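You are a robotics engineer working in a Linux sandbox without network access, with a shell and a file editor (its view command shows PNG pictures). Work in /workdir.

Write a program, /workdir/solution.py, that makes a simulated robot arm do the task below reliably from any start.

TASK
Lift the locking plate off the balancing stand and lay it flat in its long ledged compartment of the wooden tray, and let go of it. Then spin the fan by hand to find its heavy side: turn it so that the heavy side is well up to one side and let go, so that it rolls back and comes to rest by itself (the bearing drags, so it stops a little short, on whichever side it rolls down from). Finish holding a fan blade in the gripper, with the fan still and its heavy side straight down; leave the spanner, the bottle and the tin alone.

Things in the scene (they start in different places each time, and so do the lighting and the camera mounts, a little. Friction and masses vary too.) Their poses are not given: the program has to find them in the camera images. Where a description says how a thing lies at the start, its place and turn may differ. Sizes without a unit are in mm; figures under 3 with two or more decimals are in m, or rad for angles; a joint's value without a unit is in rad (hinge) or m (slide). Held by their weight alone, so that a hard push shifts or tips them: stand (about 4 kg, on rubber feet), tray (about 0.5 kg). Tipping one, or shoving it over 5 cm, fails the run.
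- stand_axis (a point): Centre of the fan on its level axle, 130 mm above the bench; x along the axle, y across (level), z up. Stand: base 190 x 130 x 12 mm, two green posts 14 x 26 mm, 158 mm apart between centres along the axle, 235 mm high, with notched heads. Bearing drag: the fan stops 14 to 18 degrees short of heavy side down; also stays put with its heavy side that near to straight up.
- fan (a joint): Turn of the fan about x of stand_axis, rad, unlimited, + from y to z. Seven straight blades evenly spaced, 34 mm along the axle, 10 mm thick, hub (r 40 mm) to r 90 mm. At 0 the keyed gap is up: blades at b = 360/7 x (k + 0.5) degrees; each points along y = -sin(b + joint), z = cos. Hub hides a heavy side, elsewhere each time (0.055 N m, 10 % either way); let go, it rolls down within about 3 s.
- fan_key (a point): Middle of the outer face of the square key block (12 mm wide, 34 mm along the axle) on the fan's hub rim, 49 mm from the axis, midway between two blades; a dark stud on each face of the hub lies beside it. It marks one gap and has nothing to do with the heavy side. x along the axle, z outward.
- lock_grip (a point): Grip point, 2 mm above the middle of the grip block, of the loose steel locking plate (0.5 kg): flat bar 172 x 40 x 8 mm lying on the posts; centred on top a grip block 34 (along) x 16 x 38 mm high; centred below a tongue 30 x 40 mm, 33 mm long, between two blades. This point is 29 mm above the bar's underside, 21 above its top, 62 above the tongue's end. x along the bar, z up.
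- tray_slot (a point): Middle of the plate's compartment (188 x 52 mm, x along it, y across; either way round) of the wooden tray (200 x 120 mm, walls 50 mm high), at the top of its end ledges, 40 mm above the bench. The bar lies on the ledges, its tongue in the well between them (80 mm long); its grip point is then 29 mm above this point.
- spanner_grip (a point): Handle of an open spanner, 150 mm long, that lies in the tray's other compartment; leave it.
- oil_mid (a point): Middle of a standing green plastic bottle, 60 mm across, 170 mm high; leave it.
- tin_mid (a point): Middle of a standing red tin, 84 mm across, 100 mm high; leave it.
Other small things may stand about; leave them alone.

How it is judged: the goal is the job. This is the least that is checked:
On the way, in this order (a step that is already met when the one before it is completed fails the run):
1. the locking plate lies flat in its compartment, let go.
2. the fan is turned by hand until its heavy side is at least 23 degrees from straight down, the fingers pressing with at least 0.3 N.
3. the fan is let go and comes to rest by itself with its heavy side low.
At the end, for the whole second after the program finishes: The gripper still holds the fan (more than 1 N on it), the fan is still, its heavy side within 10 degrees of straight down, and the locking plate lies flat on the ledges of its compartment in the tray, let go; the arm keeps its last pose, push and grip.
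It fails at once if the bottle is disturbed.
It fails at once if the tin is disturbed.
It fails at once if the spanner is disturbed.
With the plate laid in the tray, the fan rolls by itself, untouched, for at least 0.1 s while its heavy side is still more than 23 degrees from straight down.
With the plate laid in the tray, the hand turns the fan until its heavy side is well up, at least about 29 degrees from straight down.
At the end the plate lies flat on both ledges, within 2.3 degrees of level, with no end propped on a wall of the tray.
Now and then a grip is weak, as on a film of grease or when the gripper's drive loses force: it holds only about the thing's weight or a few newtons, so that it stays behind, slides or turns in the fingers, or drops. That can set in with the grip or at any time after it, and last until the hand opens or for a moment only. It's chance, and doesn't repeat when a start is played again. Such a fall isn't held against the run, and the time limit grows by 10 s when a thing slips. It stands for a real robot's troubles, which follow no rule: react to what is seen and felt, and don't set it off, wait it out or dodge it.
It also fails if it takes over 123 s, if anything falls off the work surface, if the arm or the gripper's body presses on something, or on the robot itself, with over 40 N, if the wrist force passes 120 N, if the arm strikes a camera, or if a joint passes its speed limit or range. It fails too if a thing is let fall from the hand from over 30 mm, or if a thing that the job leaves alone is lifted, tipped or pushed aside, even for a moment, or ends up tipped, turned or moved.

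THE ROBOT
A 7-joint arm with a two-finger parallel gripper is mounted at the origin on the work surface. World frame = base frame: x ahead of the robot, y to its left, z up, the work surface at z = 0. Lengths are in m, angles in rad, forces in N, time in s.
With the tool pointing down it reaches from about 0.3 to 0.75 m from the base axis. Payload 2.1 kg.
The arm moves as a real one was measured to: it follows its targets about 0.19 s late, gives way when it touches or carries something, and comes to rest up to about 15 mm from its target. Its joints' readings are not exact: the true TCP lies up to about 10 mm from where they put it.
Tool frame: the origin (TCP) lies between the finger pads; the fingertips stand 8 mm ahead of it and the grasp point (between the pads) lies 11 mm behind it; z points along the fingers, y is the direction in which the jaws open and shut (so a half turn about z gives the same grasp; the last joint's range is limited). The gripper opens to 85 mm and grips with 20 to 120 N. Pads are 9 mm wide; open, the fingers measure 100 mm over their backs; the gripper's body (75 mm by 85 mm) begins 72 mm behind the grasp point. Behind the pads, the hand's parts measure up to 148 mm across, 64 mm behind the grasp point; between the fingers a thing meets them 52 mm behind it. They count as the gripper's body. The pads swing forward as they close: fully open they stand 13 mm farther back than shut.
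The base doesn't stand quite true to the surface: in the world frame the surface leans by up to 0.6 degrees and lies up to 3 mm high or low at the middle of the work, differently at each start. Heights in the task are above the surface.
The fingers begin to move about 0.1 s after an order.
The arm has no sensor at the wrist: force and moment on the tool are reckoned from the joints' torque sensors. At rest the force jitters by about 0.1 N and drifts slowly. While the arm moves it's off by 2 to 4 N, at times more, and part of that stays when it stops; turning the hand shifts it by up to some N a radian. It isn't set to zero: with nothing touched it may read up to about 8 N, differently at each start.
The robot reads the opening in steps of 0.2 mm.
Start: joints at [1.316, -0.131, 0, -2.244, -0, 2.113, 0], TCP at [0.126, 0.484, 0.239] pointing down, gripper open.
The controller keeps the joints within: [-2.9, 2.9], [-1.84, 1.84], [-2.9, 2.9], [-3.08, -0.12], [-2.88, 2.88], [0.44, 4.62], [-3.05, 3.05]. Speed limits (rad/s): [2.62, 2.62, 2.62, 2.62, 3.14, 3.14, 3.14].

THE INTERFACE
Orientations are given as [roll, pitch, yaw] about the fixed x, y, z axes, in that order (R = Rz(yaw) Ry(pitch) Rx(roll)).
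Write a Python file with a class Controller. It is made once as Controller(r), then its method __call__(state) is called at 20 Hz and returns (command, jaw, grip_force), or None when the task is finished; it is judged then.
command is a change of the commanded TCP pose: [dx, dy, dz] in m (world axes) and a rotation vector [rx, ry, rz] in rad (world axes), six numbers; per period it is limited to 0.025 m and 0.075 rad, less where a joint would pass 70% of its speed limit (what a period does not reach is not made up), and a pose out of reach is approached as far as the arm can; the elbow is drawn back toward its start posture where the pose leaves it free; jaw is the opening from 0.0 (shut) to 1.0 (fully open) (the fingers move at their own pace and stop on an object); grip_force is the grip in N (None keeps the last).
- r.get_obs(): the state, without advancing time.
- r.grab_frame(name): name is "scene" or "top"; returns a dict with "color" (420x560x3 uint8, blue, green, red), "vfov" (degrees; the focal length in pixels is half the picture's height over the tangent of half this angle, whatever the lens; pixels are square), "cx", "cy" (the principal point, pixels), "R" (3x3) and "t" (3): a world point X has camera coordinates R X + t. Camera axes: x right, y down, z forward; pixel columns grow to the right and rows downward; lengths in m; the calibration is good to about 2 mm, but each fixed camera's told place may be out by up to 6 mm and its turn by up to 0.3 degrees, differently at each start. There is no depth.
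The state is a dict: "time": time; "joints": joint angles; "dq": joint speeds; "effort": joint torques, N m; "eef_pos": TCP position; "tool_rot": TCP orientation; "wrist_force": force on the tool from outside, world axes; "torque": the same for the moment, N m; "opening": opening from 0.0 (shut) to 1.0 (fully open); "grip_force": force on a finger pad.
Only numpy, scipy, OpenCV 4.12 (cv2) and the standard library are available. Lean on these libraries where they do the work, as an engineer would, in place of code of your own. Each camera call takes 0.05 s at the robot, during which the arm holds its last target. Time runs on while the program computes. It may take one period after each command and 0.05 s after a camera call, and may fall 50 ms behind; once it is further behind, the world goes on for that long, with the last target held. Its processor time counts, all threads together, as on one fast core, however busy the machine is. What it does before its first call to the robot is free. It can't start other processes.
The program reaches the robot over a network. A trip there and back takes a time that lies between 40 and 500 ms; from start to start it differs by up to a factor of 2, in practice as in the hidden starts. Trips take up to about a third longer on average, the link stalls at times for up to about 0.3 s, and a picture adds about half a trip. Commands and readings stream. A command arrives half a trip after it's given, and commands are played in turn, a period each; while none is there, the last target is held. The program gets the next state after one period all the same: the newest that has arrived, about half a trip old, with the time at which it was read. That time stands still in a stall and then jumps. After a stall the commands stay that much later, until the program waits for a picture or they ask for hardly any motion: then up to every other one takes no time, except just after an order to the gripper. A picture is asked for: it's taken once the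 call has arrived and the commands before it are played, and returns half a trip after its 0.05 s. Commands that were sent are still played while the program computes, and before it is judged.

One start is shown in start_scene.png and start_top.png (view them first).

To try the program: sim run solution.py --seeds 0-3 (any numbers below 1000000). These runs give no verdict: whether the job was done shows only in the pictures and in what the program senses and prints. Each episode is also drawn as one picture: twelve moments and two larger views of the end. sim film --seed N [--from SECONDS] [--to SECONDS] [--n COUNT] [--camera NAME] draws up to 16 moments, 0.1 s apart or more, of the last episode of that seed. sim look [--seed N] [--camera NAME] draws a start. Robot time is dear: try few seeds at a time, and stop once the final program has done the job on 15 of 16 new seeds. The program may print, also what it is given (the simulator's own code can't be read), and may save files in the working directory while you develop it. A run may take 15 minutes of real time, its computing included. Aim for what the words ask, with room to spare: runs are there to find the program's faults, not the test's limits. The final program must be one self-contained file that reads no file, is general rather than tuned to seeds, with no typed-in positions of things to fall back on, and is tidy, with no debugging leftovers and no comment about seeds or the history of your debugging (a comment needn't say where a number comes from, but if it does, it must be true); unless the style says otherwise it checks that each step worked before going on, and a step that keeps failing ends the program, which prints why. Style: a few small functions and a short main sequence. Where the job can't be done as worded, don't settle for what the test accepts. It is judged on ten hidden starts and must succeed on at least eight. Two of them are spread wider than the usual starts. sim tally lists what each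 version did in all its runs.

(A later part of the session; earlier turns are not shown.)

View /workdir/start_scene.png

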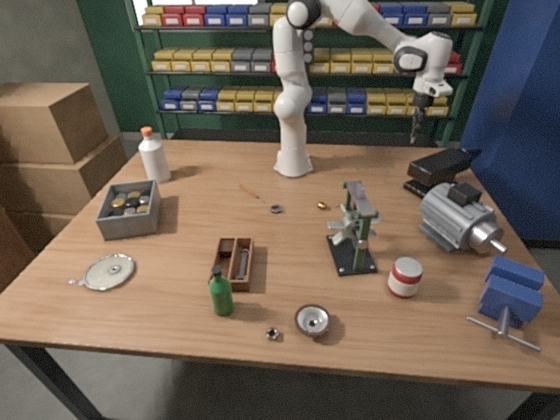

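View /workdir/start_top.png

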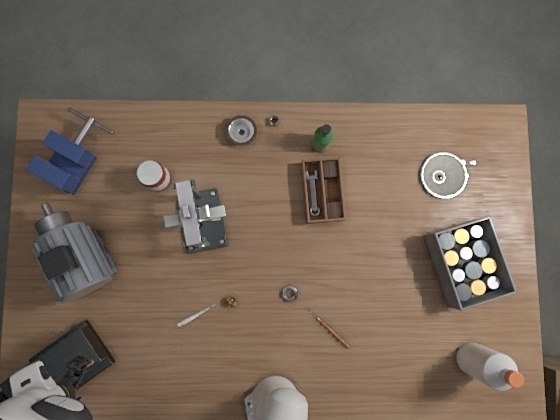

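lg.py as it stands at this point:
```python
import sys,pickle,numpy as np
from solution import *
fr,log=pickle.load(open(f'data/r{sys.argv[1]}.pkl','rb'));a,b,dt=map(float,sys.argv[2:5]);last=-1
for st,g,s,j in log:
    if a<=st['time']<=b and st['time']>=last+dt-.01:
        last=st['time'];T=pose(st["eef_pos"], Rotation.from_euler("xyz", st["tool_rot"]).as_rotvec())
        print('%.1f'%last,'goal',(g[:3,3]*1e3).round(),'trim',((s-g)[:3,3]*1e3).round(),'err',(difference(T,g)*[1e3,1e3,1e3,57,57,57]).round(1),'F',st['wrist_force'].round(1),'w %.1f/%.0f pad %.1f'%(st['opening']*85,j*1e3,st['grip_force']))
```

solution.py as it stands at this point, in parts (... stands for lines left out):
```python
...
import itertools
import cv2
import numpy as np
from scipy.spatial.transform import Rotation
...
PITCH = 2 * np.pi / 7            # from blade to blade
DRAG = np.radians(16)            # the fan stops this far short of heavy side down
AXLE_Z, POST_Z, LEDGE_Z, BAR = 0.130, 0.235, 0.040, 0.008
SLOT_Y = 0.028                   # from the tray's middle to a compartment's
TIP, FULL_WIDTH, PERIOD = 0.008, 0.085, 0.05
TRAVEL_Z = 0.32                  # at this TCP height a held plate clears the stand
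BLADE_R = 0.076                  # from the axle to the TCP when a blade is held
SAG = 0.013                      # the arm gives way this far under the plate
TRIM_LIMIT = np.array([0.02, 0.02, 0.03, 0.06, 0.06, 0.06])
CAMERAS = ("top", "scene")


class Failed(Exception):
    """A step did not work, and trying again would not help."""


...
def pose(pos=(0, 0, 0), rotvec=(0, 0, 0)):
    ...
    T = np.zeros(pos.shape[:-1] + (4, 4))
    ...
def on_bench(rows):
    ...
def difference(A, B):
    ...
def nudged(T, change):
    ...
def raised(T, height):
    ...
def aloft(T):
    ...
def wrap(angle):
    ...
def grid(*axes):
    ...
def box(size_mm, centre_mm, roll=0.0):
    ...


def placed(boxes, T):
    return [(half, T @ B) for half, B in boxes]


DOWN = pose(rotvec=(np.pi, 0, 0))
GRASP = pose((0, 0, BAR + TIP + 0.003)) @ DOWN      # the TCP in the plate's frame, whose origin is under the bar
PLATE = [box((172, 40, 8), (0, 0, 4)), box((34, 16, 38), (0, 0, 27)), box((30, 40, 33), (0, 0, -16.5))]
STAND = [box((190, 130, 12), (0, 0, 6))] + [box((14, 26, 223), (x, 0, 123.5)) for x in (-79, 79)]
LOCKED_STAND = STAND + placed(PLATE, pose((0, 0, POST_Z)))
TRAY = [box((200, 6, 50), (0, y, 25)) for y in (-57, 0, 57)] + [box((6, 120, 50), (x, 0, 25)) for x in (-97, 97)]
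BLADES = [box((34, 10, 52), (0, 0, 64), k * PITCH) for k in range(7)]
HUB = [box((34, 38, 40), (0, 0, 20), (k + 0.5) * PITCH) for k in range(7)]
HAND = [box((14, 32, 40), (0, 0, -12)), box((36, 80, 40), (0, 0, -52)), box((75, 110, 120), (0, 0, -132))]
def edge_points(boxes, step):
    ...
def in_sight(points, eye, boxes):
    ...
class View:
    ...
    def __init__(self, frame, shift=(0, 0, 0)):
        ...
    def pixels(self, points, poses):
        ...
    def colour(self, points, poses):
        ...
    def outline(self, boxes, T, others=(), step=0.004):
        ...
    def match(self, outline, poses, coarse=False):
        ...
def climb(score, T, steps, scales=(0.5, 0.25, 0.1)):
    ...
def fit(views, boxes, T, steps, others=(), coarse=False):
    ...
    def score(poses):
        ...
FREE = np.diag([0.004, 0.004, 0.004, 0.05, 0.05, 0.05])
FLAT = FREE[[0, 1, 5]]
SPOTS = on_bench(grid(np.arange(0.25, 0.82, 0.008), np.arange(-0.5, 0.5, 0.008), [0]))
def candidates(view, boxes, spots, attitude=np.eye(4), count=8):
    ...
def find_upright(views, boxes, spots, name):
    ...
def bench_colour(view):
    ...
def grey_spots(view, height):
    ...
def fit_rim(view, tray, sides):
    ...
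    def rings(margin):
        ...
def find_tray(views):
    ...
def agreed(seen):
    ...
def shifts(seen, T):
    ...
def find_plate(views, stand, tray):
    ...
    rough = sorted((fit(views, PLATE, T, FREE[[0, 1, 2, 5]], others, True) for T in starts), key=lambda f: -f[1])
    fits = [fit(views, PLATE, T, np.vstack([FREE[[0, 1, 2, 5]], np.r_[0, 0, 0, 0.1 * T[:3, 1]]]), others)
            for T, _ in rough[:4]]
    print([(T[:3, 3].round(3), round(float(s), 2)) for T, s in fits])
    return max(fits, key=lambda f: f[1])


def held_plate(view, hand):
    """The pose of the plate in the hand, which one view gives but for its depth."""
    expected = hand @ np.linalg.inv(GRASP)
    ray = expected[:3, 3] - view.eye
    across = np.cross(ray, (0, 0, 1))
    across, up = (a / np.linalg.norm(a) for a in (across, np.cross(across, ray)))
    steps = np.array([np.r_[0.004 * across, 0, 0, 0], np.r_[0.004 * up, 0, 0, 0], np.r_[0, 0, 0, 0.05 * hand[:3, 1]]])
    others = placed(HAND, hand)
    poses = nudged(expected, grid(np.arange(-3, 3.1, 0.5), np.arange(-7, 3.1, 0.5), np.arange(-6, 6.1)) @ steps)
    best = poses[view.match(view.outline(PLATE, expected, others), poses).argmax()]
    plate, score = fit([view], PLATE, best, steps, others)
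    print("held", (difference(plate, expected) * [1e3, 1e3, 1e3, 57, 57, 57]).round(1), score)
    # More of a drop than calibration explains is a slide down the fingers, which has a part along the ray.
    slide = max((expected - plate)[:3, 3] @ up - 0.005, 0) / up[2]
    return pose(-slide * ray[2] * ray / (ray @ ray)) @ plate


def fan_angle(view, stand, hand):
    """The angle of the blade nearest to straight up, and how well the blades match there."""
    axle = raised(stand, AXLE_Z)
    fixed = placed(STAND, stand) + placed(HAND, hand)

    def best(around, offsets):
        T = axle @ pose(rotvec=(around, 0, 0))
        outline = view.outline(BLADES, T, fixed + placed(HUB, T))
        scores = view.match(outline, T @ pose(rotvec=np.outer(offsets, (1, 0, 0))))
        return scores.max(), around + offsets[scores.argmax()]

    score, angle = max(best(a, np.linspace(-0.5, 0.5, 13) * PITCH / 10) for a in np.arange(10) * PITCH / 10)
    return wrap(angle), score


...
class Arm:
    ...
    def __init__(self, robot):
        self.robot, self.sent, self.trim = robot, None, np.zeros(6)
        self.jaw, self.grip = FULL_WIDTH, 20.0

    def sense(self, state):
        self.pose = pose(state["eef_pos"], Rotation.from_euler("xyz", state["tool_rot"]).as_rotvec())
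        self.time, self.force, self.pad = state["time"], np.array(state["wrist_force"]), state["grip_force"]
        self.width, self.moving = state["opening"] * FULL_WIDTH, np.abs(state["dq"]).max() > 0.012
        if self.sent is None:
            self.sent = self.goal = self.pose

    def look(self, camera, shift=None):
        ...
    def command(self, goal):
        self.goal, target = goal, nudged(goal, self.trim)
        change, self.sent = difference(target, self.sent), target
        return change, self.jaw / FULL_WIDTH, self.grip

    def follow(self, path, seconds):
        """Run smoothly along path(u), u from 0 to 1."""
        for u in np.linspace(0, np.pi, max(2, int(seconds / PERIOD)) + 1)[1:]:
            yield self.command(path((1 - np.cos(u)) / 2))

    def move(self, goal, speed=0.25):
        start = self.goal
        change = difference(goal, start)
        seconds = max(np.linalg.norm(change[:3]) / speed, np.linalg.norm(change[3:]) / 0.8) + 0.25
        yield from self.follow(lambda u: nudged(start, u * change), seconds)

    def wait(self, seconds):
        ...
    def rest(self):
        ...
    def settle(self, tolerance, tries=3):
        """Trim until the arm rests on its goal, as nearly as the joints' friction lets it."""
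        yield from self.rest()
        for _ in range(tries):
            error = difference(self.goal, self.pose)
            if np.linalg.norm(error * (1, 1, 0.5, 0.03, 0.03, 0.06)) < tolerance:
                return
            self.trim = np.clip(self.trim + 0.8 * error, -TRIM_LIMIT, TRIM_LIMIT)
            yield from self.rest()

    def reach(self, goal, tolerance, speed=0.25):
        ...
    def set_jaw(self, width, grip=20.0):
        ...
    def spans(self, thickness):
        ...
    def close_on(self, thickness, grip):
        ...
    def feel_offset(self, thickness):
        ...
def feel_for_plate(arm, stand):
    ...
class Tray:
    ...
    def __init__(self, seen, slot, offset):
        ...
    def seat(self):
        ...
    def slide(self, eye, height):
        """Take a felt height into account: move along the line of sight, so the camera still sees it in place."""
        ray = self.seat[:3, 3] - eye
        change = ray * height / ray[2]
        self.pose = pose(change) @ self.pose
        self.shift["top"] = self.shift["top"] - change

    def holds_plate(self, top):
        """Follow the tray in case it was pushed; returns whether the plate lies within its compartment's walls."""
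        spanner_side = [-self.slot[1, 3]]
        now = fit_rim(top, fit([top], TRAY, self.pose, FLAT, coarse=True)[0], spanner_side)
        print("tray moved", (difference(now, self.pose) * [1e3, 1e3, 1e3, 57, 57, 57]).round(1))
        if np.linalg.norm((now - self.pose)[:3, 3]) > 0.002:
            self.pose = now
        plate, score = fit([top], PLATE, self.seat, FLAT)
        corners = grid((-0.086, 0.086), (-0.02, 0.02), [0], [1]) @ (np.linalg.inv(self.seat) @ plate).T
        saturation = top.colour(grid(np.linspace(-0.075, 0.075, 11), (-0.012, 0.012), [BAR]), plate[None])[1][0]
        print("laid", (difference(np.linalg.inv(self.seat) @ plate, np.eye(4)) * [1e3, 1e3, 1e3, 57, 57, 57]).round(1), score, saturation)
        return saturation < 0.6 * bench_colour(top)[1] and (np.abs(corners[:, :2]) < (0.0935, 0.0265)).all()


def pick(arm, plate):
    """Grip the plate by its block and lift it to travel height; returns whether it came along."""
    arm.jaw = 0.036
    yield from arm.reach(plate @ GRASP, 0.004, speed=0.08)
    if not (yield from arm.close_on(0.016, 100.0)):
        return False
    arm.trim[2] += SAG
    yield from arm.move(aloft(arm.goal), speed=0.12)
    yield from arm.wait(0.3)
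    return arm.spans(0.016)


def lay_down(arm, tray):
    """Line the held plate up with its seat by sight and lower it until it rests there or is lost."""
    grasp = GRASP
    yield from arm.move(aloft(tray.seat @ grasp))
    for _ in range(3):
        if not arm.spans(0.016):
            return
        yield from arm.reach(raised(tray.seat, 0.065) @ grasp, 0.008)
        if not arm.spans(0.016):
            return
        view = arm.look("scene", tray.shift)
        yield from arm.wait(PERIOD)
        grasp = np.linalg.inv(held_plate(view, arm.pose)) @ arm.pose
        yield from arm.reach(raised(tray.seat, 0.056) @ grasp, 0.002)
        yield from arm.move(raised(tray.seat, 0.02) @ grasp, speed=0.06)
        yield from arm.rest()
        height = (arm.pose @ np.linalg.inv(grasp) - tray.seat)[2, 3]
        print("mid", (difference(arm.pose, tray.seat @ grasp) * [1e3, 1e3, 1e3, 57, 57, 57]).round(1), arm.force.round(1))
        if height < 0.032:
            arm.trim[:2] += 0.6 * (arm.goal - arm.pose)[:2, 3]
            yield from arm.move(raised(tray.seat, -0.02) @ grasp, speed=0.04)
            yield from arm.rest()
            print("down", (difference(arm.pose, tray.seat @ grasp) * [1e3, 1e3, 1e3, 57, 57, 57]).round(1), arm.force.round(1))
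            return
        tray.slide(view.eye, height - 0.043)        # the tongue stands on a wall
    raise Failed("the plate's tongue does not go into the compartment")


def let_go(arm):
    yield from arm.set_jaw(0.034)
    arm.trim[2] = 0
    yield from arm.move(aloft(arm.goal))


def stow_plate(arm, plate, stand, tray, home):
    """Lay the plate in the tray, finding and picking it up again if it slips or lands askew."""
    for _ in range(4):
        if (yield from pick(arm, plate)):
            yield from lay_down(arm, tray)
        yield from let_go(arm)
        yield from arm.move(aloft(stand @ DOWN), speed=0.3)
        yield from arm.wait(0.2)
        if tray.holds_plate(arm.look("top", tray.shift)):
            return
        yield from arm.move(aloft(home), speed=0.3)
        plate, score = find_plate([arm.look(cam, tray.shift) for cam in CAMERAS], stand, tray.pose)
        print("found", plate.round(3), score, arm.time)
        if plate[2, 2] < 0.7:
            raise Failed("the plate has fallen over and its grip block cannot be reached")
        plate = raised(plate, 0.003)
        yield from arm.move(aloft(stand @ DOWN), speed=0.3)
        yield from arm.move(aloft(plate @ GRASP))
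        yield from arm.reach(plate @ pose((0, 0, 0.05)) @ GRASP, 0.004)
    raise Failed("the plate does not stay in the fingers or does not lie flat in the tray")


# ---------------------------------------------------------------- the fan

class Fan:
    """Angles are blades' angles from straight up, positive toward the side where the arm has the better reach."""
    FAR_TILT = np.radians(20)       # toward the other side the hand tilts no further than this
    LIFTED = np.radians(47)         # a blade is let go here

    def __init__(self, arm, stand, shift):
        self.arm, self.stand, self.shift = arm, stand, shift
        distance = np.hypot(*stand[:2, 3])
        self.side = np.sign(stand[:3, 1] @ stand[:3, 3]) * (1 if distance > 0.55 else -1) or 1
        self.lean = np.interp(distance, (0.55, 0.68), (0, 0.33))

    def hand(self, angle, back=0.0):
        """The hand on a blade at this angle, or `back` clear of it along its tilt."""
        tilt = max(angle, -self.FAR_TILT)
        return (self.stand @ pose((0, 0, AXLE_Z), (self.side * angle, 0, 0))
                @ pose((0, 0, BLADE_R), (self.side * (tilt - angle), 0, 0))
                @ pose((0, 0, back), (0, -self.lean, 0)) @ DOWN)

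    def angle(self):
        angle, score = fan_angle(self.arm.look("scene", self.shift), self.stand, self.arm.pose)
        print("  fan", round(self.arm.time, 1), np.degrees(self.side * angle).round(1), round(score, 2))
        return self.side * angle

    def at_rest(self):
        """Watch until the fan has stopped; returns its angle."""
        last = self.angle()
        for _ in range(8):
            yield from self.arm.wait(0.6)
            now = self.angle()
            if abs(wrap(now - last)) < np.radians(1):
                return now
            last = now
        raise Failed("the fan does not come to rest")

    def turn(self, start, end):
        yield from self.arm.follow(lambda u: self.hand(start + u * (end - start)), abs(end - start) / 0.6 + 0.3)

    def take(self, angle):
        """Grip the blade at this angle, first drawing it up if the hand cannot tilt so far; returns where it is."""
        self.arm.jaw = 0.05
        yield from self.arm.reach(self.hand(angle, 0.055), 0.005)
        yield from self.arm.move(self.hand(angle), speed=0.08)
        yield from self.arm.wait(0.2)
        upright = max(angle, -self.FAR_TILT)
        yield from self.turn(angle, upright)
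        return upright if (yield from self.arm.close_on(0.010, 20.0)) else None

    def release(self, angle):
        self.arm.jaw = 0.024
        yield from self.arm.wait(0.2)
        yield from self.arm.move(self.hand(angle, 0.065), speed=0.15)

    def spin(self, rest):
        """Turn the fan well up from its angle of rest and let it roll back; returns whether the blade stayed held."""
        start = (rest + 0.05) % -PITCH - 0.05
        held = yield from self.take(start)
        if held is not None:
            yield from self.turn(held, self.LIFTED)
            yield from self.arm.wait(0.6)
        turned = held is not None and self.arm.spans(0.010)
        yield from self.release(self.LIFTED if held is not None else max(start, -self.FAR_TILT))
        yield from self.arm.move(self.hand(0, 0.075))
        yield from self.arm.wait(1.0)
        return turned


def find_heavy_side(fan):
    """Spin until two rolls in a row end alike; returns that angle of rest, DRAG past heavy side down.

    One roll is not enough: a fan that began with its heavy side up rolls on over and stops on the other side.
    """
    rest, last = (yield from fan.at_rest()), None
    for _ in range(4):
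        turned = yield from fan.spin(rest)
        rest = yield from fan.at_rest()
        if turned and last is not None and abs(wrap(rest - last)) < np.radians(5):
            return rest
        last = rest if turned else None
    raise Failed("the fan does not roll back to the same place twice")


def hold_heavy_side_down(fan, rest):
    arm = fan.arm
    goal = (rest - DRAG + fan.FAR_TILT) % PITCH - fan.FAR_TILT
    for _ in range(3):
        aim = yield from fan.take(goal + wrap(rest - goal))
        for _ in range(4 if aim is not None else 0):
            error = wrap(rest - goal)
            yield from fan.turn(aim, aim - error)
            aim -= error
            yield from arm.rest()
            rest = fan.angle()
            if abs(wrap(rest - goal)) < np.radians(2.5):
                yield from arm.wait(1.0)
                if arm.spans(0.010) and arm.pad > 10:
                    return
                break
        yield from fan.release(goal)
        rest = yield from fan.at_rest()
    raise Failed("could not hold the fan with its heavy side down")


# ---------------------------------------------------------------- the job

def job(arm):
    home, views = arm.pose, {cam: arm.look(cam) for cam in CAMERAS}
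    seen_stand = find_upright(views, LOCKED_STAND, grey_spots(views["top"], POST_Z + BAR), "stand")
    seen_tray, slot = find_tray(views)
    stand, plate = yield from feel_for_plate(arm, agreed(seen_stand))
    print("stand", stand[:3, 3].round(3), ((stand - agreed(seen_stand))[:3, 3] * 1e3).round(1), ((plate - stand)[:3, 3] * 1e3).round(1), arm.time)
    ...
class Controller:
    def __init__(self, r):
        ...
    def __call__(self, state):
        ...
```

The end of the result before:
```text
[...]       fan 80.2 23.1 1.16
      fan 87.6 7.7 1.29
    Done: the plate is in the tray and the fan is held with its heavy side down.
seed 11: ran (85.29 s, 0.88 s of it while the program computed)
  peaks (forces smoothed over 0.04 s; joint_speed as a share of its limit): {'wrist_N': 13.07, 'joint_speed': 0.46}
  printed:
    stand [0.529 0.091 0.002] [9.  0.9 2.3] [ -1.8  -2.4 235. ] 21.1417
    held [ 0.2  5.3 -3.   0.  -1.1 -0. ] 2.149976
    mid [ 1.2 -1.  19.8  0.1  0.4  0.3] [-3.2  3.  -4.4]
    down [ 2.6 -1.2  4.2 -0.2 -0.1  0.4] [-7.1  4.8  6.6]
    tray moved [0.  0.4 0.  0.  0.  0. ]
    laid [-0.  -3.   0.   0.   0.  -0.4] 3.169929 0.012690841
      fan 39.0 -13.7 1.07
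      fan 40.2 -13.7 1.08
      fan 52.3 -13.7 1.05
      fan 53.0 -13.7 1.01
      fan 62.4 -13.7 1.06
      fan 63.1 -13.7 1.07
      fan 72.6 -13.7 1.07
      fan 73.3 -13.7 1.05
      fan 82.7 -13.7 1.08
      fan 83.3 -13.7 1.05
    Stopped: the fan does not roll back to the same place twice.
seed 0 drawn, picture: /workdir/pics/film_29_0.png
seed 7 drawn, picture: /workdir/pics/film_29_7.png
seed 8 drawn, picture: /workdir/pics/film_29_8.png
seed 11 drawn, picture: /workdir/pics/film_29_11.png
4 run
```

```bash
cd /workdir; python3 lg.py 11 40 53 .3; python3 - <<'E'
import pickle,numpy as np
for s in(0,7):
  fr,log=pickle.load(open(f'data/r{s}.pkl','rb'))
  for st,*_ in log:
    r=np.abs(st['dq'])/[2.62,2.62,2.62,2.62,3.14,3.14,3.14]
    if r.max()>.5: print(s,st['time'],r.round(2),st['joints'].round(2))
E
sim film --seed 11 --from 43 --to 51 --n 12
```

```text
40.2 goal [529.  90. 319.] trim [ 3. -5.  0.] err [ 5.5 -1.7 -1.4 -0.3  1.1  1.5] F [-3.5  4.1 -1.3] w 34.0/50 pad 0.0
40.8 goal [527.  88. 314.] trim [ 3. -5.  0.] err [ 6.8 -0.   2.9 -1.1  1.7  1.5] F [-3.5  4.  -1.3] w 34.0/50 pad 0.0
41.1 goal [514.  71. 272.] trim [ 3. -5.  0.] err [20.1 17.1 45.1 -8.7  7.5  1.5] F [-3.5  3.9 -1.3] w 34.0/50 pad 0.0
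41.5 goal [510.  66. 260.] trim [ 3. -5.  0.] err [29.  16.4 46.8 -9.8  7.   0.8] F [-3.1  4.9  0.8] w 49.9/50 pad 0.0
41.8 goal [510.  66. 260.] trim [ 3. -5.  0.] err [17.3 -5.5  1.7 -3.6  2.7  0.5] F [-2.5  3.  -1.4] w 49.9/50 pad 0.0
42.2 goal [510.  66. 260.] trim [ 3. -5.  0.] err [  6.  -10.2  -5.1  -2.1   1.1   0.4] F [-2.8  3.2 -1.6] w 49.9/50 pad 0.0
42.5 goal [510.  66. 260.] trim [ 3. -5.  0.] err [ 5.8 -9.4 -4.1 -2.1  1.   0.5] F [-2.4  2.8 -1.7] w 49.9/50 pad 0.0
42.7 goal [510.  66. 260.] trim [ 3. -5.  0.] err [ 5.7 -9.4 -4.4 -2.   1.   0.5] F [-2.3  2.8 -1.5] w 49.9/50 pad 0.0
43.0 goal [510.  66. 260.] trim [-2.  2.  3.] err [ 5.7 -9.2 -4.3 -2.   1.   0.5] F [-2.4  2.7 -1.4] w 49.9/50 pad 0.0
43.4 goal [510.  66. 260.] trim [-2.  2.  3.] err [ 5.8 -8.8 -4.2 -1.9  0.9  0.5] F [-1.9  2.1 -1.7] w 49.9/50 pad 0.0
43.7 goal [510.  66. 260.] trim [-2.  2.  3.] err [ 2.4 -1.9 -1.7 -0.6  0.3  0.2] F [-2.4  1.5 -2.2] w 49.9/50 pad 0.0
44.0 goal [510.  66. 260.] trim [-2.  2.  3.] err [ 1.3 -2.2 -0.9 -0.6  0.2  0.1] F [-2.1  2.1 -2.2] w 49.9/50 pad 0.0
44.3 goal [510.  66. 260.] trim [-2.  2.  3.] err [ 1.2 -2.1 -1.1 -0.5  0.2  0.1] F [-2.3  2.1 -2.1] w 49.9/50 pad 0.0
44.6 goal [512.  69. 246.] trim [-2.  2.  3.] err [-0.7 -4.5 12.3 -0.5  0.2  0.1] F [-2.5  2.  -2.1] w 49.9/50 pad 0.0
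45.0 goal [517.  75. 212.] trim [-2.  2.  3.] err [ -5.7 -10.7  45.6  -0.4   0.1   0.1] F [-2.5  1.8 -1.9] w 49.9/50 pad 0.0
45.3 goal [518.  77. 206.] trim [-2.  2.  3.] err [-8.  -9.4 42.2 -0.4 -0.3  0. ] F [-3.6  1.7 -1.5] w 49.9/50 pad 0.0
45.6 goal [518.  77. 206.] trim [-2.  2.  3.] err [-6.6 -4.3 17.4 -0.3 -0.3  0. ] F [-3.9  1.2 -1.8] w 49.9/50 pad 0.0
46.0 goal [518.  77. 206.] trim [-2.  2.  3.] err [-4.  -2.   1.4 -0.4 -0.1  0.1] F [-4.2  1.8 -1.8] w 49.9/0 pad 0.0
46.3 goal [518.  77. 206.] trim [-2.  2.  3.] err [-3.8 -2.   1.5 -0.4 -0.1  0. ] F [-4.2  1.7 -2.1] w 28.0/0 pad 0.0
46.6 goal [520.  79. 207.] trim [-2.  2.  3.] err [-4.1 -2.5  1.6  1.5 -1.8  0.1] F [-3.3  2.1 -3.5] w 9.1/0 pad 19.4
47.0 goal [528.  89. 208.] trim [-2.  2.  3.] err [-12.  -12.5   0.1   9.2  -7.7   0.1] F [-3.1  1.2 -3.2] w 9.1/0 pad 19.4
47.3 goal [540. 104. 206.] trim [-2.  2.  3.] err [-22.5 -25.6   2.7  19.1 -15.7   0.7] F [-2.2 -0.3 -4.1] w 9.1/0 pad 19.6
47.7 goal [550. 118. 200.] trim [-2.  2.  3.] err [-24.8 -27.4  10.4  21.9 -17.9   1.1] F [ 0.6  0.1 -5.1] w 9.1/0 pad 20.1
48.0 goal [559. 129. 190.] trim [-2.  2.  3.] err [-23.7 -25.   18.4  22.5 -17.9   1.2] F [ 1.6  1.6 -3.6] w 9.1/0 pad 21.7
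48.3 goal [563. 134. 185.] trim [-2.  2.  3.] err [-16.8 -15.6  18.2  17.1 -13.5   1.3] F [ 0.7  2.4 -1.4] w 9.1/0 pad 21.6
48.6 goal [563. 135. 184.] trim [-2.  2.  3.] err [-8.  -4.2  9.8  8.1 -6.2  1.1] F [1.7 4.3 1.2] w 9.1/0 pad 20.8
49.0 goal [563. 135. 184.] trim [-2.  2.  3.] err [-3.2  1.9  3.2  2.6 -2.8  0. ] F [0.3 4.7 2.9] w 9.1/0 pad 20.1
49.4 goal [564. 135. 185.] trim [-2.  2.  3.] err [-2.7  2.   1.5  1.2 -2.2 -0. ] F [-2.3  6.   0.7] w 9.1/24 pad 20.3
49.7 goal [580. 156. 209.] trim [-2.  2.  3.] err [-18.4 -19.5 -22.7   0.6  -2.2   0.2] F [-3.1  5.6 -1. ] w 18.6/24 pad 0.0
50.0 goal [592. 172. 228.] trim [-2.  2.  3.] err [-30.6 -40.3 -41.2  -0.   -2.    0.1] F [-3.7  5.1 -2.9] w 24.0/24 pad 0.1
50.2 goal [581. 157. 238.] trim [-2.  2.  3.] err [-16.6 -16.2 -28.1  -7.2   4.9  -0.7] F [-1.5  4.8 -0.7] w 24.0/24 pad 0.0
50.5 goal [563. 134. 254.] trim [-2.  2.  3.] err [ 13.   15.7 -35.7 -17.3  12.5  -1.1] F [-1.   2.9 -3. ] w 24.0/24 pad 0.0
50.9 goal [541. 106. 273.] trim [-2.  2.  3.] err [ 33.6  66.2 -43.3 -27.9  20.9   0.1] F [-4.1  4.4 -3.8] w 24.0/24 pad 0.0
51.2 goal [529.  91. 283.] trim [-2.  2.  3.] err [ 84.3  69.5 -24.1 -23.5  18.9  -0.6] F [-3.9  4.2 -3.3] w 24.0/24 pad 0.0
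51.5 goal [529.  91. 283.] trim [-2.  2.  3.] err [126.8  53.   25.3 -11.   10.9  -0.9] F [-4.2  2.6 -2.4] w 24.0/24 pad 0.0
51.8 goal [529.  91. 283.] trim [-2.  2.  3.] err [143.1  46.2  49.6  -4.9   7.7  -0.7] F [-4.2  2.7 -3. ] w 24.0/24 pad 0.0
52.1 goal [529.  91. 283.] trim [-2.  2.  3.] err [143.2  48.8  49.8  -4.5   7.6  -0.5] F [-4.   2.5 -2.8] w 24.0/24 pad 0.0
52.9 goal [529.  91. 283.] trim [-2.  2.  3.] err [143.3  48.9  49.8  -4.5   7.6  -0.5] F [-3.6  2.8 -3.1] w 24.0/24 pad 0.0
0 47.9583 [0.1  0.1  0.03 0.24 0.61 0.23 0.55] [ 0.22  0.06 -0.14 -2.23  0.3   2.65  0.48]
0 48.0083 [0.08 0.08 0.03 0.21 0.65 0.19 0.58] [ 0.21  0.05 -0.14 -2.26  0.4   2.68  0.39]
0 48.025 [0.08 0.08 0.02 0.2  0.66 0.18 0.59] [ 0.21  0.04 -0.14 -2.27  0.44  2.69  0.36]
0 48.075 [0.06 0.06 0.02 0.16 0.68 0.14 0.61] [ 0.2   0.03 -0.13 -2.29  0.54  2.71  0.26]
0 48.125 [0.05 0.04 0.01 0.13 0.69 0.1  0.62] [ 0.19  0.03 -0.13 -2.31  0.65  2.73  0.17]
0 48.225 [0.05 0.02 0.01 0.08 0.66 0.03 0.6 ] [ 0.18  0.02 -0.13 -2.34  0.86  2.75 -0.03]
0 48.275 [0.05 0.01 0.   0.06 0.61 0.   0.56] [ 0.17  0.02 -0.13 -2.35  0.96  2.75 -0.12]
0 48.325 [0.05 0.01 0.   0.06 0.56 0.   0.51] [ 0.17  0.02 -0.13 -2.35  1.05  2.75 -0.2 ]
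0 50.7833 [0.   0.01 0.14 0.06 0.56 0.08 0.55] [-0.01 -0.11 -0.06 -2.43  1.06  2.64 -0.28]
0 50.8333 [0.   0.   0.15 0.08 0.63 0.05 0.62] [-0.01 -0.12 -0.04 -2.42  0.97  2.65 -0.19]
0 50.8833 [0.01 0.   0.16 0.1  0.66 0.01 0.65] [-0.01 -0.12 -0.02 -2.41  0.87  2.66 -0.09]
0 51.0083 [0.04 0.01 0.18 0.15 0.69 0.07 0.66] [-0.02 -0.11  0.04 -2.37  0.6   2.65  0.17]
0 51.05 [0.04 0.02 0.17 0.18 0.69 0.14 0.65] [-0.02 -0.11  0.06 -2.35  0.51  2.64  0.26]
0 51.1 [0.02 0.03 0.14 0.18 0.53 0.14 0.52] [-0.03 -0.11  0.08 -2.32  0.42  2.62  0.35]
0 51.1667 [0.01 0.06 0.11 0.22 0.51 0.22 0.47] [-0.03 -0.1   0.1  -2.29  0.31  2.58  0.45]
0 60.45 [0.1  0.1  0.03 0.25 0.59 0.24 0.53] [ 0.21  0.07 -0.13 -2.22  0.27  2.64  0.5 ]
0 60.4833 [0.09 0.09 0.03 0.23 0.63 0.22 0.56] [ 0.2   0.06 -0.13 -2.24  0.34  2.66  0.45]
0 60.5333 [0.07 0.07 0.02 0.2  0.66 0.18 0.6 ] [ 0.19  0.05 -0.12 -2.27  0.44  2.69  0.35]
0 60.5667 [0.06 0.06 0.02 0.17 0.68 0.15 0.61] [ 0.19  0.04 -0.12 -2.28  0.51  2.71  0.29]
0 60.6083 [0.05 0.05 0.01 0.14 0.69 0.12 0.62] [ 0.18  0.04 -0.12 -2.3   0.6   2.73  0.21]
0 60.6583 [0.04 0.03 0.01 0.11 0.7  0.08 0.62] [ 0.18  0.03 -0.12 -2.32  0.71  2.74  0.11]
0 60.7417 [0.04 0.02 0.   0.07 0.66 0.02 0.6 ] [ 0.17  0.03 -0.12 -2.33  0.88  2.76 -0.05]
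0 60.7917 [0.05 0.01 0.   0.06 0.61 0.   0.57] [ 0.16  0.02 -0.12 -2.34  0.98  2.76 -0.14]
0 60.8083 [0.05 0.01 0.   0.06 0.6  0.   0.55] [ 0.16  0.02 -0.12 -2.35  1.02  2.76 -0.17]
0 60.8417 [0.04 0.01 0.   0.05 0.56 0.01 0.52] [ 0.15  0.02 -0.12 -2.35  1.08  2.76 -0.23]
0 63.3083 [0.   0.01 0.15 0.06 0.56 0.09 0.55] [-0.02 -0.11 -0.05 -2.43  1.09  2.63 -0.31]
0 63.4333 [0.01 0.   0.16 0.11 0.67 0.   0.66] [-0.02 -0.12  0.   -2.4   0.84  2.65 -0.06]
0 63.4667 [0.02 0.   0.17 0.12 0.68 0.   0.67] [-0.02 -0.12  0.01 -2.39  0.77  2.65  0.01]
0 63.5167 [0.03 0.   0.18 0.13 0.69 0.02 0.67] [-0.03 -0.12  0.04 -2.37  0.66  2.65  0.11]
0 63.575 [0.04 0.02 0.17 0.17 0.69 0.12 0.66] [-0.03 -0.11  0.06 -2.35  0.54  2.64  0.23]
0 63.625 [0.03 0.04 0.16 0.21 0.67 0.19 0.63] [-0.04 -0.11  0.09 -2.33  0.43  2.61  0.33]
0 63.7 [0.   0.08 0.13 0.27 0.58 0.27 0.54] [-0.04 -0.1   0.11 -2.28  0.28  2.56  0.47]
0 63.75 [0.   0.1  0.12 0.29 0.51 0.29 0.47] [-0.04 -0.09  0.13 -2.24  0.2   2.51  0.55]
7 82.1167 [0.26 0.07 0.06 0.03 0.52 0.07 0.47] [-0.13  0.24  0.2  -1.89  0.56  2.43 -0.23]
7 82.1833 [0.27 0.06 0.08 0.05 0.54 0.01 0.48] [-0.08  0.23  0.19 -1.88  0.45  2.44 -0.13]
7 82.2333 [0.26 0.04 0.08 0.06 0.53 0.   0.46] [-0.05  0.23  0.18 -1.87  0.37  2.44 -0.06]
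7 82.2583 [0.26 0.03 0.08 0.07 0.52 0.   0.45] [-0.03  0.22  0.18 -1.87  0.33  2.44 -0.02]
7 93.975 [0.28 0.06 0.08 0.05 0.53 0.04 0.47] [-0.13  0.26  0.22 -1.87  0.51  2.43 -0.18]
7 94.025 [0.28 0.05 0.09 0.06 0.53 0.   0.47] [-0.1   0.25  0.2  -1.86  0.43  2.43 -0.11]
7 94.075 [0.27 0.04 0.09 0.07 0.52 0.   0.46] [-0.06  0.24  0.19 -1.85  0.35  2.43 -0.03]
7 94.1167 [0.27 0.02 0.09 0.08 0.5  0.   0.44] [-0.03  0.24  0.18 -1.84  0.28  2.43  0.03]
7 97.175 [0.25 0.   0.08 0.13 0.51 0.07 0.44] [ 0.09  0.26  0.06 -1.8   0.25  2.41  0.08]
7 97.225 [0.26 0.   0.08 0.12 0.53 0.04 0.46] [ 0.05  0.26  0.07 -1.81  0.34  2.41  0.01]
7 97.275 [0.27 0.   0.08 0.11 0.54 0.   0.47] [ 0.02  0.26  0.08 -1.83  0.42  2.42 -0.07]
7 97.325 [0.27 0.   0.08 0.11 0.52 0.   0.46] [-0.02  0.26  0.09 -1.84  0.5   2.42 -0.14]
picture: /workdir/pics/part_1_11.png
```

```bash
cd /workdir; cat > kin2.py <<'E'
from solution import *
from multiprocessing import Pool
DH=[(0,.333,0),(0,0,-np.pi/2),(0,.316,np.pi/2),(.0825,0,np.pi/2),(-.0825,.384,-np.pi/2),(0,0,np.pi/2),(.088,0,np.pi/2)]
Q0=np.array([1.316,-.131,0,-2.244,0,2.113,0]);VM=np.array([2.62]*4+[3.14]*3)
def fk(q):
    T=np.eye(4);Z=[];O=[]
    for (a,d,al),t in zip(DH,q):
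        ca,sa,c,s=np.cos(al),np.sin(al),np.cos(t),np.sin(t)
        T=T@np.array([[c,-s,0,a],[s*ca,c*ca,-sa,-sa*d],[s*sa,c*sa,ca,ca*d],[0,0,0,1]]);Z.append(T[:3,2]);O.append(T[:3,3])
    T=T.copy();T[:3,3]+=.2904*T[:3,2];Z=np.array(Z)
    return T,np.vstack([np.cross(Z,T[:3,3]-np.array(O)).T,Z.T])
def ik(q,G,null=.01,n=2):
    for i in range(n):
        T,J=fk(q);Ji=J.T@np.linalg.inv(J@J.T+1e-5*np.eye(6));d=Ji@difference(G,T)+(np.eye(7)-Ji@J)@(Q0-q)*null*(i==0)*[0,0,1,0,0,0,0]
        q=q+d/max(1,np.abs(d).max()/.3)
    return q
def dist(T):
    c=T[:3,3]-.29*T[:3,2]-[0,0,.333];ax=c@T[:3,2];return np.hypot(ax,np.sqrt(c@c-ax*ax)-.088)
def run(a):
    x,y,w,inward,lean=a;S=on_bench((x,y,w));f=Fan(None,S,None);f.side=np.sign(S[:3,1]@S[:3,3])*(1 if inward else -1);f.lean=lean
    q=ik(np.array([np.arctan2(y,x),.1,0,-1.9,0,2,0]),f.hand(0,.075),.2,25)
    way=[(0,.075),(-.94,.055),(-.94,0),(-.35,0),(.82,0),(.82,.05),(0,.075)];sp=0;q4=[];D=[]
    for A,B in zip(way,way[1:]):
        d=difference(f.hand(*B),f.hand(*A));sec=max(np.linalg.norm(d[:3])/.2,np.linalg.norm(d[3:])/.6)+.3;n=int(sec/.1)
        for u in (1-np.cos(np.linspace(0,np.pi,n+1)[1:]))/2:
            G=f.hand(*(np.array(A)*(1-u)+np.array(B)*u));p=ik(q,G);sp=max(sp,(abs(p-q)/.1/VM).max());q=p;q4.append(q[3]);D.append(dist(G))
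    return sp,min(q4),min(D),max(D)
if __name__=='__main__':
  C=[(r*np.cos(.25),r*np.sin(.25),.25+rel) for r in(.44,.5,.56,.62,.68,.74) for rel in(-1.0,-.7,-.35,-.05)]
  O=[(1,0),(1,.15),(1,.3),(0,0),(0,.15)]
  R=Pool(4).map(run,[c+o for c in C for o in O]);print(O)
  for i,c in enumerate(C): print('r%.2f rel%.2f'%(np.hypot(*c[:2]),c[2]-.25),*['| v%.2f q4 %.2f d %.2f-%.2f'%r for r in R[i*5:i*5+5]])
E
OMP_NUM_THREADS=1 python3 kin2.py
```

```text
[(1, 0), (1, 0.15), (1, 0.3), (0, 0), (0, 0.15)]
r0.44 rel-1.00 | v0.74 q4 -3.15 d 0.17-0.55 | v0.73 q4 -3.28 d 0.13-0.53 | v0.73 q4 -3.38 d 0.10-0.51 | v0.66 q4 -2.92 d 0.25-0.67 | v0.68 q4 -3.02 d 0.22-0.65
r0.44 rel-0.70 | v0.59 q4 -2.87 d 0.25-0.52 | v0.61 q4 -3.03 d 0.21-0.49 | v0.62 q4 -3.17 d 0.17-0.47 | v0.48 q4 -2.79 d 0.29-0.62 | v0.50 q4 -2.92 d 0.25-0.60
r0.44 rel-0.35 | v0.47 q4 -2.60 d 0.34-0.48 | v0.46 q4 -2.75 d 0.30-0.44 | v0.53 q4 -2.90 d 0.25-0.40 | v0.56 q4 -2.61 d 0.34-0.55 | v0.56 q4 -2.76 d 0.30-0.52
r0.44 rel-0.05 | v0.54 q4 -2.49 d 0.39-0.45 | v0.54 q4 -2.63 d 0.34-0.41 | v0.64 q4 -2.78 d 0.30-0.37 | v0.56 q4 -2.49 d 0.39-0.48 | v0.56 q4 -2.63 d 0.34-0.44
r0.50 rel-1.00 | v0.85 q4 -2.97 d 0.22-0.61 | v0.83 q4 -3.12 d 0.18-0.59 | v0.80 q4 -3.19 d 0.16-0.56 | v0.97 q4 -2.75 d 0.30-0.72 | v0.72 q4 -2.84 d 0.28-0.70
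r0.50 rel-0.70 | v0.66 q4 -2.69 d 0.30-0.58 | v0.65 q4 -2.84 d 0.26-0.55 | v0.63 q4 -3.01 d 0.22-0.52 | v0.54 q4 -2.61 d 0.34-0.68 | v0.52 q4 -2.75 d 0.30-0.65
r0.50 rel-0.35 | v0.45 q4 -2.41 d 0.39-0.53 | v0.46 q4 -2.56 d 0.35-0.49 | v0.46 q4 -2.70 d 0.31-0.46 | v0.60 q4 -2.43 d 0.40-0.61 | v0.62 q4 -2.58 d 0.35-0.57
r0.50 rel-0.05 | v0.54 q4 -2.29 d 0.44-0.50 | v0.58 q4 -2.45 d 0.40-0.46 | v0.61 q4 -2.60 d 0.35-0.41 | v0.58 q4 -2.29 d 0.44-0.53 | v0.61 q4 -2.45 d 0.40-0.49
r0.56 rel-1.00 | v1.03 q4 -2.75 d 0.27-0.66 | v0.97 q4 -2.83 d 0.24-0.64 | v0.91 q4 -3.02 d 0.22-0.62 | v1.15 q4 -2.56 d 0.36-0.78 | v0.99 q4 -2.66 d 0.33-0.76
r0.56 rel-0.70 | v0.77 q4 -2.52 d 0.35-0.63 | v0.73 q4 -2.64 d 0.31-0.60 | v0.81 q4 -2.74 d 0.27-0.57 | v1.21 q4 -2.43 d 0.40-0.73 | v0.58 q4 -2.56 d 0.36-0.70
r0.56 rel-0.35 | v0.43 q4 -2.22 d 0.45-0.59 | v0.45 q4 -2.37 d 0.40-0.55 | v0.61 q4 -2.50 d 0.36-0.51 | v0.61 q4 -2.24 d 0.45-0.66 | v0.67 q4 -2.39 d 0.41-0.62
r0.56 rel-0.05 | v0.51 q4 -2.09 d 0.50-0.55 | v0.57 q4 -2.26 d 0.45-0.51 | v0.66 q4 -2.41 d 0.41-0.46 | v0.55 q4 -2.09 d 0.50-0.58 | v0.62 q4 -2.26 d 0.45-0.54
r0.62 rel-1.00 | v1.42 q4 -2.56 d 0.32-0.72 | v1.23 q4 -2.60 d 0.30-0.70 | v2.00 q4 -2.59 d 0.27-0.68 | v2.29 q4 -2.37 d 0.42-0.84 | v1.89 q4 -2.47 d 0.39-0.82
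r0.62 rel-0.70 | v1.00 q4 -2.34 d 0.40-0.69 | v0.87 q4 -2.45 d 0.36-0.66 | v0.97 q4 -2.53 d 0.33-0.63 | v1.54 q4 -2.23 d 0.46-0.79 | v1.19 q4 -2.36 d 0.42-0.76
r0.62 rel-0.35 | v0.52 q4 -2.02 d 0.50-0.64 | v0.47 q4 -2.17 d 0.46-0.60 | v0.62 q4 -2.30 d 0.41-0.56 | v0.57 q4 -2.02 d 0.51-0.71 | v0.69 q4 -2.19 d 0.47-0.67
r0.62 rel-0.05 | v0.48 q4 -1.85 d 0.55-0.60 | v0.57 q4 -2.04 d 0.51-0.56 | v0.69 q4 -2.21 d 0.47-0.51 | v0.52 q4 -1.85 d 0.55-0.63 | v0.63 q4 -2.04 d 0.51-0.59
r0.68 rel-1.00 | v2.29 q4 -2.38 d 0.38-0.78 | v2.03 q4 -2.42 d 0.35-0.75 | v1.79 q4 -2.46 d 0.33-0.73 | v1.30 q4 -2.16 d 0.47-0.90 | v1.36 q4 -2.27 d 0.45-0.87
r0.68 rel-0.70 | v1.86 q4 -1.37 d 0.46-0.75 | v1.21 q4 -2.27 d 0.42-0.71 | v0.97 q4 -2.34 d 0.38-0.68 | v1.05 q4 -2.01 d 0.51-0.85 | v1.28 q4 -2.16 d 0.48-0.81
r0.68 rel-0.35 | v0.73 q4 -1.80 d 0.55-0.70 | v0.57 q4 -1.97 d 0.51-0.66 | v0.54 q4 -2.10 d 0.47-0.62 | v0.84 q4 -1.79 d 0.57-0.77 | v2.12 q4 -1.97 d 0.52-0.73
r0.68 rel-0.05 | v0.44 q4 -1.57 d 0.61-0.65 | v0.53 q4 -1.79 d 0.57-0.61 | v0.65 q4 -1.98 d 0.52-0.56 | v0.48 q4 -1.57 d 0.61-0.68 | v0.58 q4 -1.79 d 0.57-0.64
r0.74 rel-1.00 | v2.29 q4 -0.84 d 0.44-0.83 | v1.86 q4 -2.24 d 0.41-0.81 | v2.29 q4 -1.29 d 0.39-0.79 | v1.63 q4 -1.94 d 0.53-0.95 | v1.91 q4 -2.06 d 0.50-0.93
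r0.74 rel-0.70 | v2.29 q4 -0.88 d 0.51-0.80 | v2.29 q4 -1.22 d 0.47-0.77 | v2.29 q4 -2.16 d 0.44-0.74 | v2.29 q4 -1.77 d 0.57-0.90 | v1.27 q4 -1.93 d 0.53-0.87
r0.74 rel-0.35 | v1.94 q4 -1.54 d 0.61-0.75 | v0.89 q4 -1.74 d 0.57-0.71 | v0.62 q4 -1.90 d 0.53-0.67 | v1.38 q4 -1.50 d 0.62-0.82 | v1.57 q4 -1.72 d 0.58-0.78
r0.74 rel-0.05 | v0.39 q4 -1.21 d 0.67-0.71 | v0.46 q4 -1.50 d 0.63-0.66 | v0.56 q4 -1.73 d 0.58-0.62 | v1.09 q4 -1.21 d 0.67-0.74 | v0.51 q4 -1.50 d 0.63-0.69
```

```bash
cd /workdir; python3 - <<'E'
t=open('solution.py').read()
def between(a,b,new):
    global t
    i=t.index(a);j=t.index(b,i);t=t[:i]+new+t[j:]
def rep(a,b):
    global t
    assert a in t,a; t=t.replace(a,b)
between('class Fan:','def find_heavy_side','''class Fan:
    """Angles are blades' angles from straight up, positive toward the side where the arm has the better reach.

    The hand tilts with a blade from `low` to `high`. For a far stand this range moves toward the robot and the hand
    leans back along the axle; for a very near one it lies on the side away from the robot.
    """

    def __init__(self, arm, stand, shift):
        self.arm, self.stand, self.shift = arm, stand, shift
        distance = np.hypot(*stand[:2, 3])
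        twist = stand[:2, 1] @ stand[:2, 3] / distance
        self.side = np.copysign(1, twist) * (1 if distance - 0.32 * abs(twist) > 0.22 else -1)
        stretch = np.interp(distance + 0.2 * abs(twist), (0.70, 0.84), (0, 1))
        self.low, self.high = np.radians(np.array([-20, 47]) + 14 * stretch)
        self.lean, self.rate = 0.35 * stretch, 0.65 - 0.35 * abs(twist)

    def hand(self, angle, back=0.0):
        """The hand on a blade at this angle, or `back` clear of it along its tilt."""
        tilt = max(angle, self.low)
        return (self.stand @ pose((0, 0, AXLE_Z), (self.side * angle, 0, 0))
                @ pose((0, 0, BLADE_R), (self.side * (tilt - angle), 0, 0))
                @ pose((0, 0, back), (0, -self.lean, 0)) @ DOWN)

    def angle(self):
        angle, score = fan_angle(self.arm.look("scene", self.shift), self.stand, self.arm.pose)
        print("  fan", round(self.arm.time, 1), np.degrees(self.side * angle).round(1), round(score, 2))
        if score < 0.5:
            raise Failed("the fan's blades are not to be seen")
        return self.side * angle

    def at_rest(self):
        """Watch until the fan has stopped; returns its angle."""
        last = self.angle()
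        for _ in range(8):
            yield from self.arm.wait(0.8)
            now = self.angle()
            if abs(wrap(now - last)) < np.radians(1.5):
                return now
            last = now
        raise Failed("the fan does not come to rest")

    def turn(self, start, end):
        yield from self.arm.follow(lambda u: self.hand(start + u * (end - start)), abs(end - start) / self.rate + 0.25)

    def take(self, angle):
        """Grip the blade at this angle, first drawing it up to `low` if it lies beyond; returns whether it is held."""
        self.arm.jaw = 0.05
        yield from self.arm.move(self.hand(angle, 0.05), speed=0.15, rate=self.rate)
        yield from self.arm.settle(0.006)
        yield from self.arm.move(self.hand(angle), speed=0.08)
        yield from self.turn(angle, max(angle, self.low))
        yield from self.arm.wait(0.2)
        return (yield from self.arm.close_on(0.010, 20.0))

    def release(self):
        """Open a little and draw the hand straight off the blade."""
        self.arm.jaw = 0.024
        yield from self.arm.wait(0.2)
        yield from self.arm.move(self.arm.goal @ pose((0, 0, -0.055)), speed=0.15)

    def spin(self, rest):
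        """Turn the fan well up from its angle of rest and let it go; returns whether the blade was held all the way."""
        farthest = self.high - np.radians(50) - PITCH
        start = farthest + (rest - farthest) % PITCH
        turned = yield from self.take(start)
        if turned:
            yield from self.turn(max(start, self.low), self.high)
            yield from self.arm.wait(0.6)
            turned = self.arm.spans(0.010) and np.linalg.norm((self.arm.pose - self.arm.goal)[:3, 3]) < 0.02
        yield from self.release()
        yield from self.arm.move(self.hand(0, 0.07), rate=self.rate)
        yield from self.arm.settle(0.02)
        return turned


''')
between('def hold_heavy_side_down','# ---------------------------------------------------------------- the job','''def hold_heavy_side_down(fan, rest):
    """Grip a blade and turn it back by the drag angle, checking the fan's angle by sight."""
    arm = fan.arm
    goal = fan.low + (rest - DRAG - fan.low) % PITCH
    for _ in range(3):
        aim = goal + wrap(rest - goal)
        held = yield from fan.take(aim)
        aim = max(aim, fan.low)
        error = aim - goal
        for _ in range(4 if held else 0):
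            yield from fan.turn(aim, aim - error)
            yield from arm.rest()
            aim, error = aim - error, wrap(fan.angle() - goal)
            if abs(error) < np.radians(2.5):
                yield from arm.wait(1.2)
                if arm.spans(0.010) and arm.pad > 10:
                    return
                break
        yield from fan.release()
        rest = yield from fan.at_rest()
    raise Failed("could not hold the fan with its heavy side down")


''')
rep("def move(self, goal, speed=0.25):","def move(self, goal, speed=0.25, rate=0.8):")
rep("np.linalg.norm(change[3:]) / 0.8)","np.linalg.norm(change[3:]) / rate)")
rep('''TRIM_LIMIT = np.array([0.02, 0.02, 0.03, 0.06, 0.06, 0.06])
''','')
rep('''            if np.linalg.norm(error * (1, 1, 0.5, 0.03, 0.03, 0.06)) < tolerance:
                return
            self.trim = np.clip(self.trim + 0.8 * error, -TRIM_LIMIT, TRIM_LIMIT)
            yield from self.rest()''','''            blocked = np.linalg.norm(self.force - self.idle_force) > 14
            if blocked or np.linalg.norm(error * (1, 1, 0.5, 0.03, 0.03, 0.06)) < tolerance:
                return
            trim = self.trim
            for u in np.linspace(0, 0.8, 2 + int(np.abs(error * (1, 1, 1, 0.3, 0.3, 0.3)).max() / 0.005))[1:]:
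                self.trim = trim + u * error
                yield self.command(self.goal)
            yield from self.rest()''')
rep('''            self.sent = self.goal = self.pose
''','''            self.sent, self.goal, self.idle_force = self.pose, self.pose, self.force
''')
rep("BAR + TIP + 0.003)) @ DOWN ","BAR + TIP + 0.006)) @ DOWN ")
between('def held_plate','def fan_angle','''def held_plate(view, hand, height):
    """The pose of the plate in the hand, from one view and the height at which the plate is known to be."""
    expected = hand @ np.linalg.inv(GRASP)
    expected[2, 3] = height
    steps, others = np.vstack([FREE[:2], np.r_[0, 0, 0, 0.05 * hand[:3, 1]]]), placed(HAND, hand)
    poses = nudged(expected, grid(np.arange(-5, 5.1, 0.5), np.arange(-4, 4.1, 0.5), np.arange(-6, 6.1)) @ steps)
    best = poses[view.match(view.outline(PLATE, expected, others), poses).argmax()]
    plate, score = fit([view], PLATE, best, steps, others)
    print("held", (difference(plate, hand @ np.linalg.inv(GRASP)) * [1e3, 1e3, 1e3, 57, 57, 57]).round(1), score)
    return plate


''')
between('    def slide','    def holds_plate','')
rep("def holds_plate(self, top):","def holds_plate(self, top, slack):")
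rep("< (0.0935, 0.0265)).all()","< np.add((0.094, 0.026), slack)).all()")
between('def lay_down','def stow_plate','''def lower(arm, goal):
    """Go down gently until the plate is pressed lightly on what lies under it."""
    yield from arm.move(raised(goal, -0.014), speed=0.05)
    yield from arm.rest()


def lay_down(arm, tray):
    """Lay the held plate on its ledges; returns whether it was felt to go all the way down.

    Standing the tongue on the tray's dividing wall first gives the plate's height, so that one camera gives its place.
    """
    seat = tray.seat
    on_wall = seat @ pose((0, -0.75 * tray.slot[1, 3], 0.043)) @ GRASP
    for goal in aloft(on_wall), raised(on_wall, 0.022):
        yield from arm.move(goal)
        if not arm.spans(0.016):
            return False
    yield from arm.settle(0.008)
    yield from lower(arm, on_wall)
    print("wall", (difference(arm.pose, on_wall) * [1e3, 1e3, 1e3, 57, 57, 57]).round(1), (arm.force - arm.idle_force).round(1), arm.time)
    height = 0.043
    for _ in range(3):
        if not arm.spans(0.016):
            return False
        grasp = np.linalg.inv(held_plate(arm.look("scene", tray.shift), arm.pose, seat[2, 3] + height)) @ arm.pose
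        yield from arm.move(raised(arm.goal, 0.026))
        yield from arm.reach(raised(seat, height + 0.012) @ grasp, 0.002)
        yield from lower(arm, seat @ grasp)
        height = (arm.pose @ np.linalg.inv(grasp) - seat)[2, 3]
        print("down", (difference(arm.pose, seat @ grasp) * [1e3, 1e3, 1e3, 57, 57, 57]).round(1), (arm.force - arm.idle_force).round(1), arm.time)
        if height < 0.005:
            return arm.spans(0.016)
    if height > 0.02 and arm.spans(0.016):
        raise Failed("the plate's tongue does not go into the compartment")
    return False


def let_go(arm):
    """Stop pressing, so that the fingertips do not drag the plate, then open and rise."""
    yield from arm.move(raised(arm.goal, arm.pose[2, 3] - arm.goal[2, 3]))
    yield from arm.set_jaw(0.034)
    yield from arm.move(raised(arm.goal, 0.03), speed=0.1)
    yield from arm.move(aloft(arm.goal))


''')
rep('''    arm.trim[2] += SAG
''','''    arm.sag = SAG
''')
rep("nudged(goal, self.trim)","raised(nudged(goal, self.trim), self.sag)")
rep("self.jaw, self.grip = FULL_WIDTH, 20.0","self.jaw, self.grip, self.sag = FULL_WIDTH, 20.0, 0.0")
rep('''    yield from arm.move(raised(arm.goal, arm.pose''','''    arm.sag = 0.0
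    yield from arm.move(raised(arm.goal, arm.pose''')
rep('''        if (yield from pick(arm, plate)):
            yield from lay_down(arm, tray)
''','''        felt_down = (yield from pick(arm, plate)) and (yield from lay_down(arm, tray))
''')
rep('''arm.look("top", tray.shift)):''','''arm.look("top", tray.shift), slack=0.003 if felt_down else 0):''')
rep("plate = raised(plate, 0.003)\n        ","")
open('solution.py','w').write(t)
k=open('kin2.py').read()
k=k[:k.index('def run')]+'''def run(a):
    f=Fan(None,on_bench(a),None);x,y,_=a
    q=ik(np.array([np.arctan2(y,x),.1,0,-1.9,0,2,0]),f.hand(0,.075),.2,25);s0=f.high-1.77
    way=[(0,.07),(s0,.05),(s0,0),(f.low,0),(f.high,0),(f.high,.055),(0,.07)];sp=[];q4=[];D=[]
    for i,(A,B) in enumerate(zip(way,way[1:])):
        d=difference(f.hand(*B),f.hand(*A));sec=max(np.linalg.norm(d[:3])/[.15,.08,1,1,.15,.25][i],abs(A[0]-B[0])/f.rate if i in(2,3) else np.linalg.norm(d[3:])/f.rate)+.25;n=int(sec/.1);m=0
        for u in (1-np.cos(np.linspace(0,np.pi,n+1)[1:]))/2:
            G=f.hand(*(np.array(A)*(1-u)+np.array(B)*u));p=ik(q,G);m=max(m,(abs(p-q)/(sec/n)/VM).max());q=p;q4.append(q[3]);D.append(dist(G))
        sp.append(m)
    return np.round(sp,2),round(min(q4),2),np.round([min(D),max(D)],2)
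if __name__=='__main__':
  C=[(r*np.cos(.25),r*np.sin(.25),.25+rel) for r in(.44,.5,.56,.62,.68,.74) for rel in(-1.0,-.7,-.35,-.05,.4)]
  for c,r in zip(C,Pool(4).map(run,C)): print('r%.2f rel%.2f'%(np.hypot(*c[:2]),c[2]-.25),*r)
'''
open('kin2.py','w').write(k)
E
OMP_NUM_THREADS=1 python3 kin2.py
```

```text
r0.44 rel-1.00 [0.45 0.11 0.03 0.23 0.28 0.27] -2.92 [0.25 0.67]
r0.44 rel-0.70 [0.48 0.07 0.04 0.24 0.23 0.23] -2.88 [0.25 0.52]
r0.44 rel-0.35 [0.39 0.07 0.04 0.31 0.1  0.29] -2.6 [0.34 0.48]
r0.44 rel-0.05 [0.49 0.07 0.04 0.35 0.1  0.32] -2.48 [0.39 0.46]
r0.44 rel0.40 [0.39 0.07 0.04 0.31 0.1  0.27] -2.62 [0.33 0.48]
r0.50 rel-1.00 [0.63 0.09 0.04 0.25 0.44 0.21] -2.99 [0.22 0.6 ]
r0.50 rel-0.70 [0.54 0.08 0.04 0.3  0.19 0.27] -2.7 [0.3  0.58]
r0.50 rel-0.35 [0.38 0.07 0.04 0.33 0.08 0.3 ] -2.41 [0.39 0.53]
r0.50 rel-0.05 [0.49 0.07 0.03 0.36 0.09 0.31] -2.29 [0.44 0.5 ]
r0.50 rel0.40 [0.38 0.07 0.04 0.33 0.09 0.29] -2.44 [0.38 0.54]
r0.56 rel-1.00 [0.7  0.1  0.04 0.46 0.38 0.33] -2.82 [0.24 0.63]
r0.56 rel-0.70 [0.64 0.09 0.04 0.32 0.14 0.3 ] -2.52 [0.35 0.63]
r0.56 rel-0.35 [0.35 0.07 0.04 0.33 0.08 0.3 ] -2.22 [0.45 0.58]
r0.56 rel-0.05 [0.47 0.07 0.03 0.33 0.09 0.28] -2.09 [0.5  0.55]
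r0.56 rel0.40 [0.38 0.07 0.04 0.33 0.08 0.29] -2.26 [0.43 0.59]
r0.62 rel-1.00 [0.63 0.08 0.05 1.04 0.18 0.8 ] -2.65 [0.26 0.64]
r0.62 rel-0.70 [0.71 0.09 0.04 0.43 0.12 0.37] -2.45 [0.36 0.64]
r0.62 rel-0.35 [0.42 0.08 0.04 0.3  0.08 0.28] -2.02 [0.5  0.64]
r0.62 rel-0.05 [0.44 0.06 0.03 0.31 0.1  0.26] -1.85 [0.55 0.6 ]
r0.62 rel0.40 [0.47 0.09 0.04 0.31 0.09 0.29] -2.07 [0.49 0.65]
r0.68 rel-1.00 [0.42 0.07 0.06 1.87 0.26 0.87] -2.76 [0.3  0.64]
r0.68 rel-0.70 [0.55 0.07 0.05 0.63 0.1  0.56] -2.38 [0.37 0.64]
r0.68 rel-0.35 [0.49 0.08 0.04 0.34 0.08 0.31] -1.94 [0.52 0.65]
r0.68 rel-0.05 [0.4  0.06 0.03 0.28 0.12 0.24] -1.57 [0.61 0.66]
r0.68 rel0.40 [0.5  0.07 0.04 0.36 0.08 0.34] -2.01 [0.5  0.65]
r0.74 rel-1.00 [0.59 0.11 0.08 0.81 0.2  0.32] -2.56 [0.36 0.7 ]
r0.74 rel-0.70 [0.38 0.07 0.06 0.66 0.13 0.69] -2.23 [0.41 0.66]
r0.74 rel-0.35 [0.35 0.06 0.04 0.38 0.08 0.37] -1.87 [0.53 0.65]
r0.74 rel-0.05 [0.39 0.06 0.03 0.28 0.14 0.24] -1.46 [0.63 0.68]
r0.74 rel0.40 [0.39 0.06 0.04 0.41 0.08 0.4 ] -1.94 [0.51 0.65]
```

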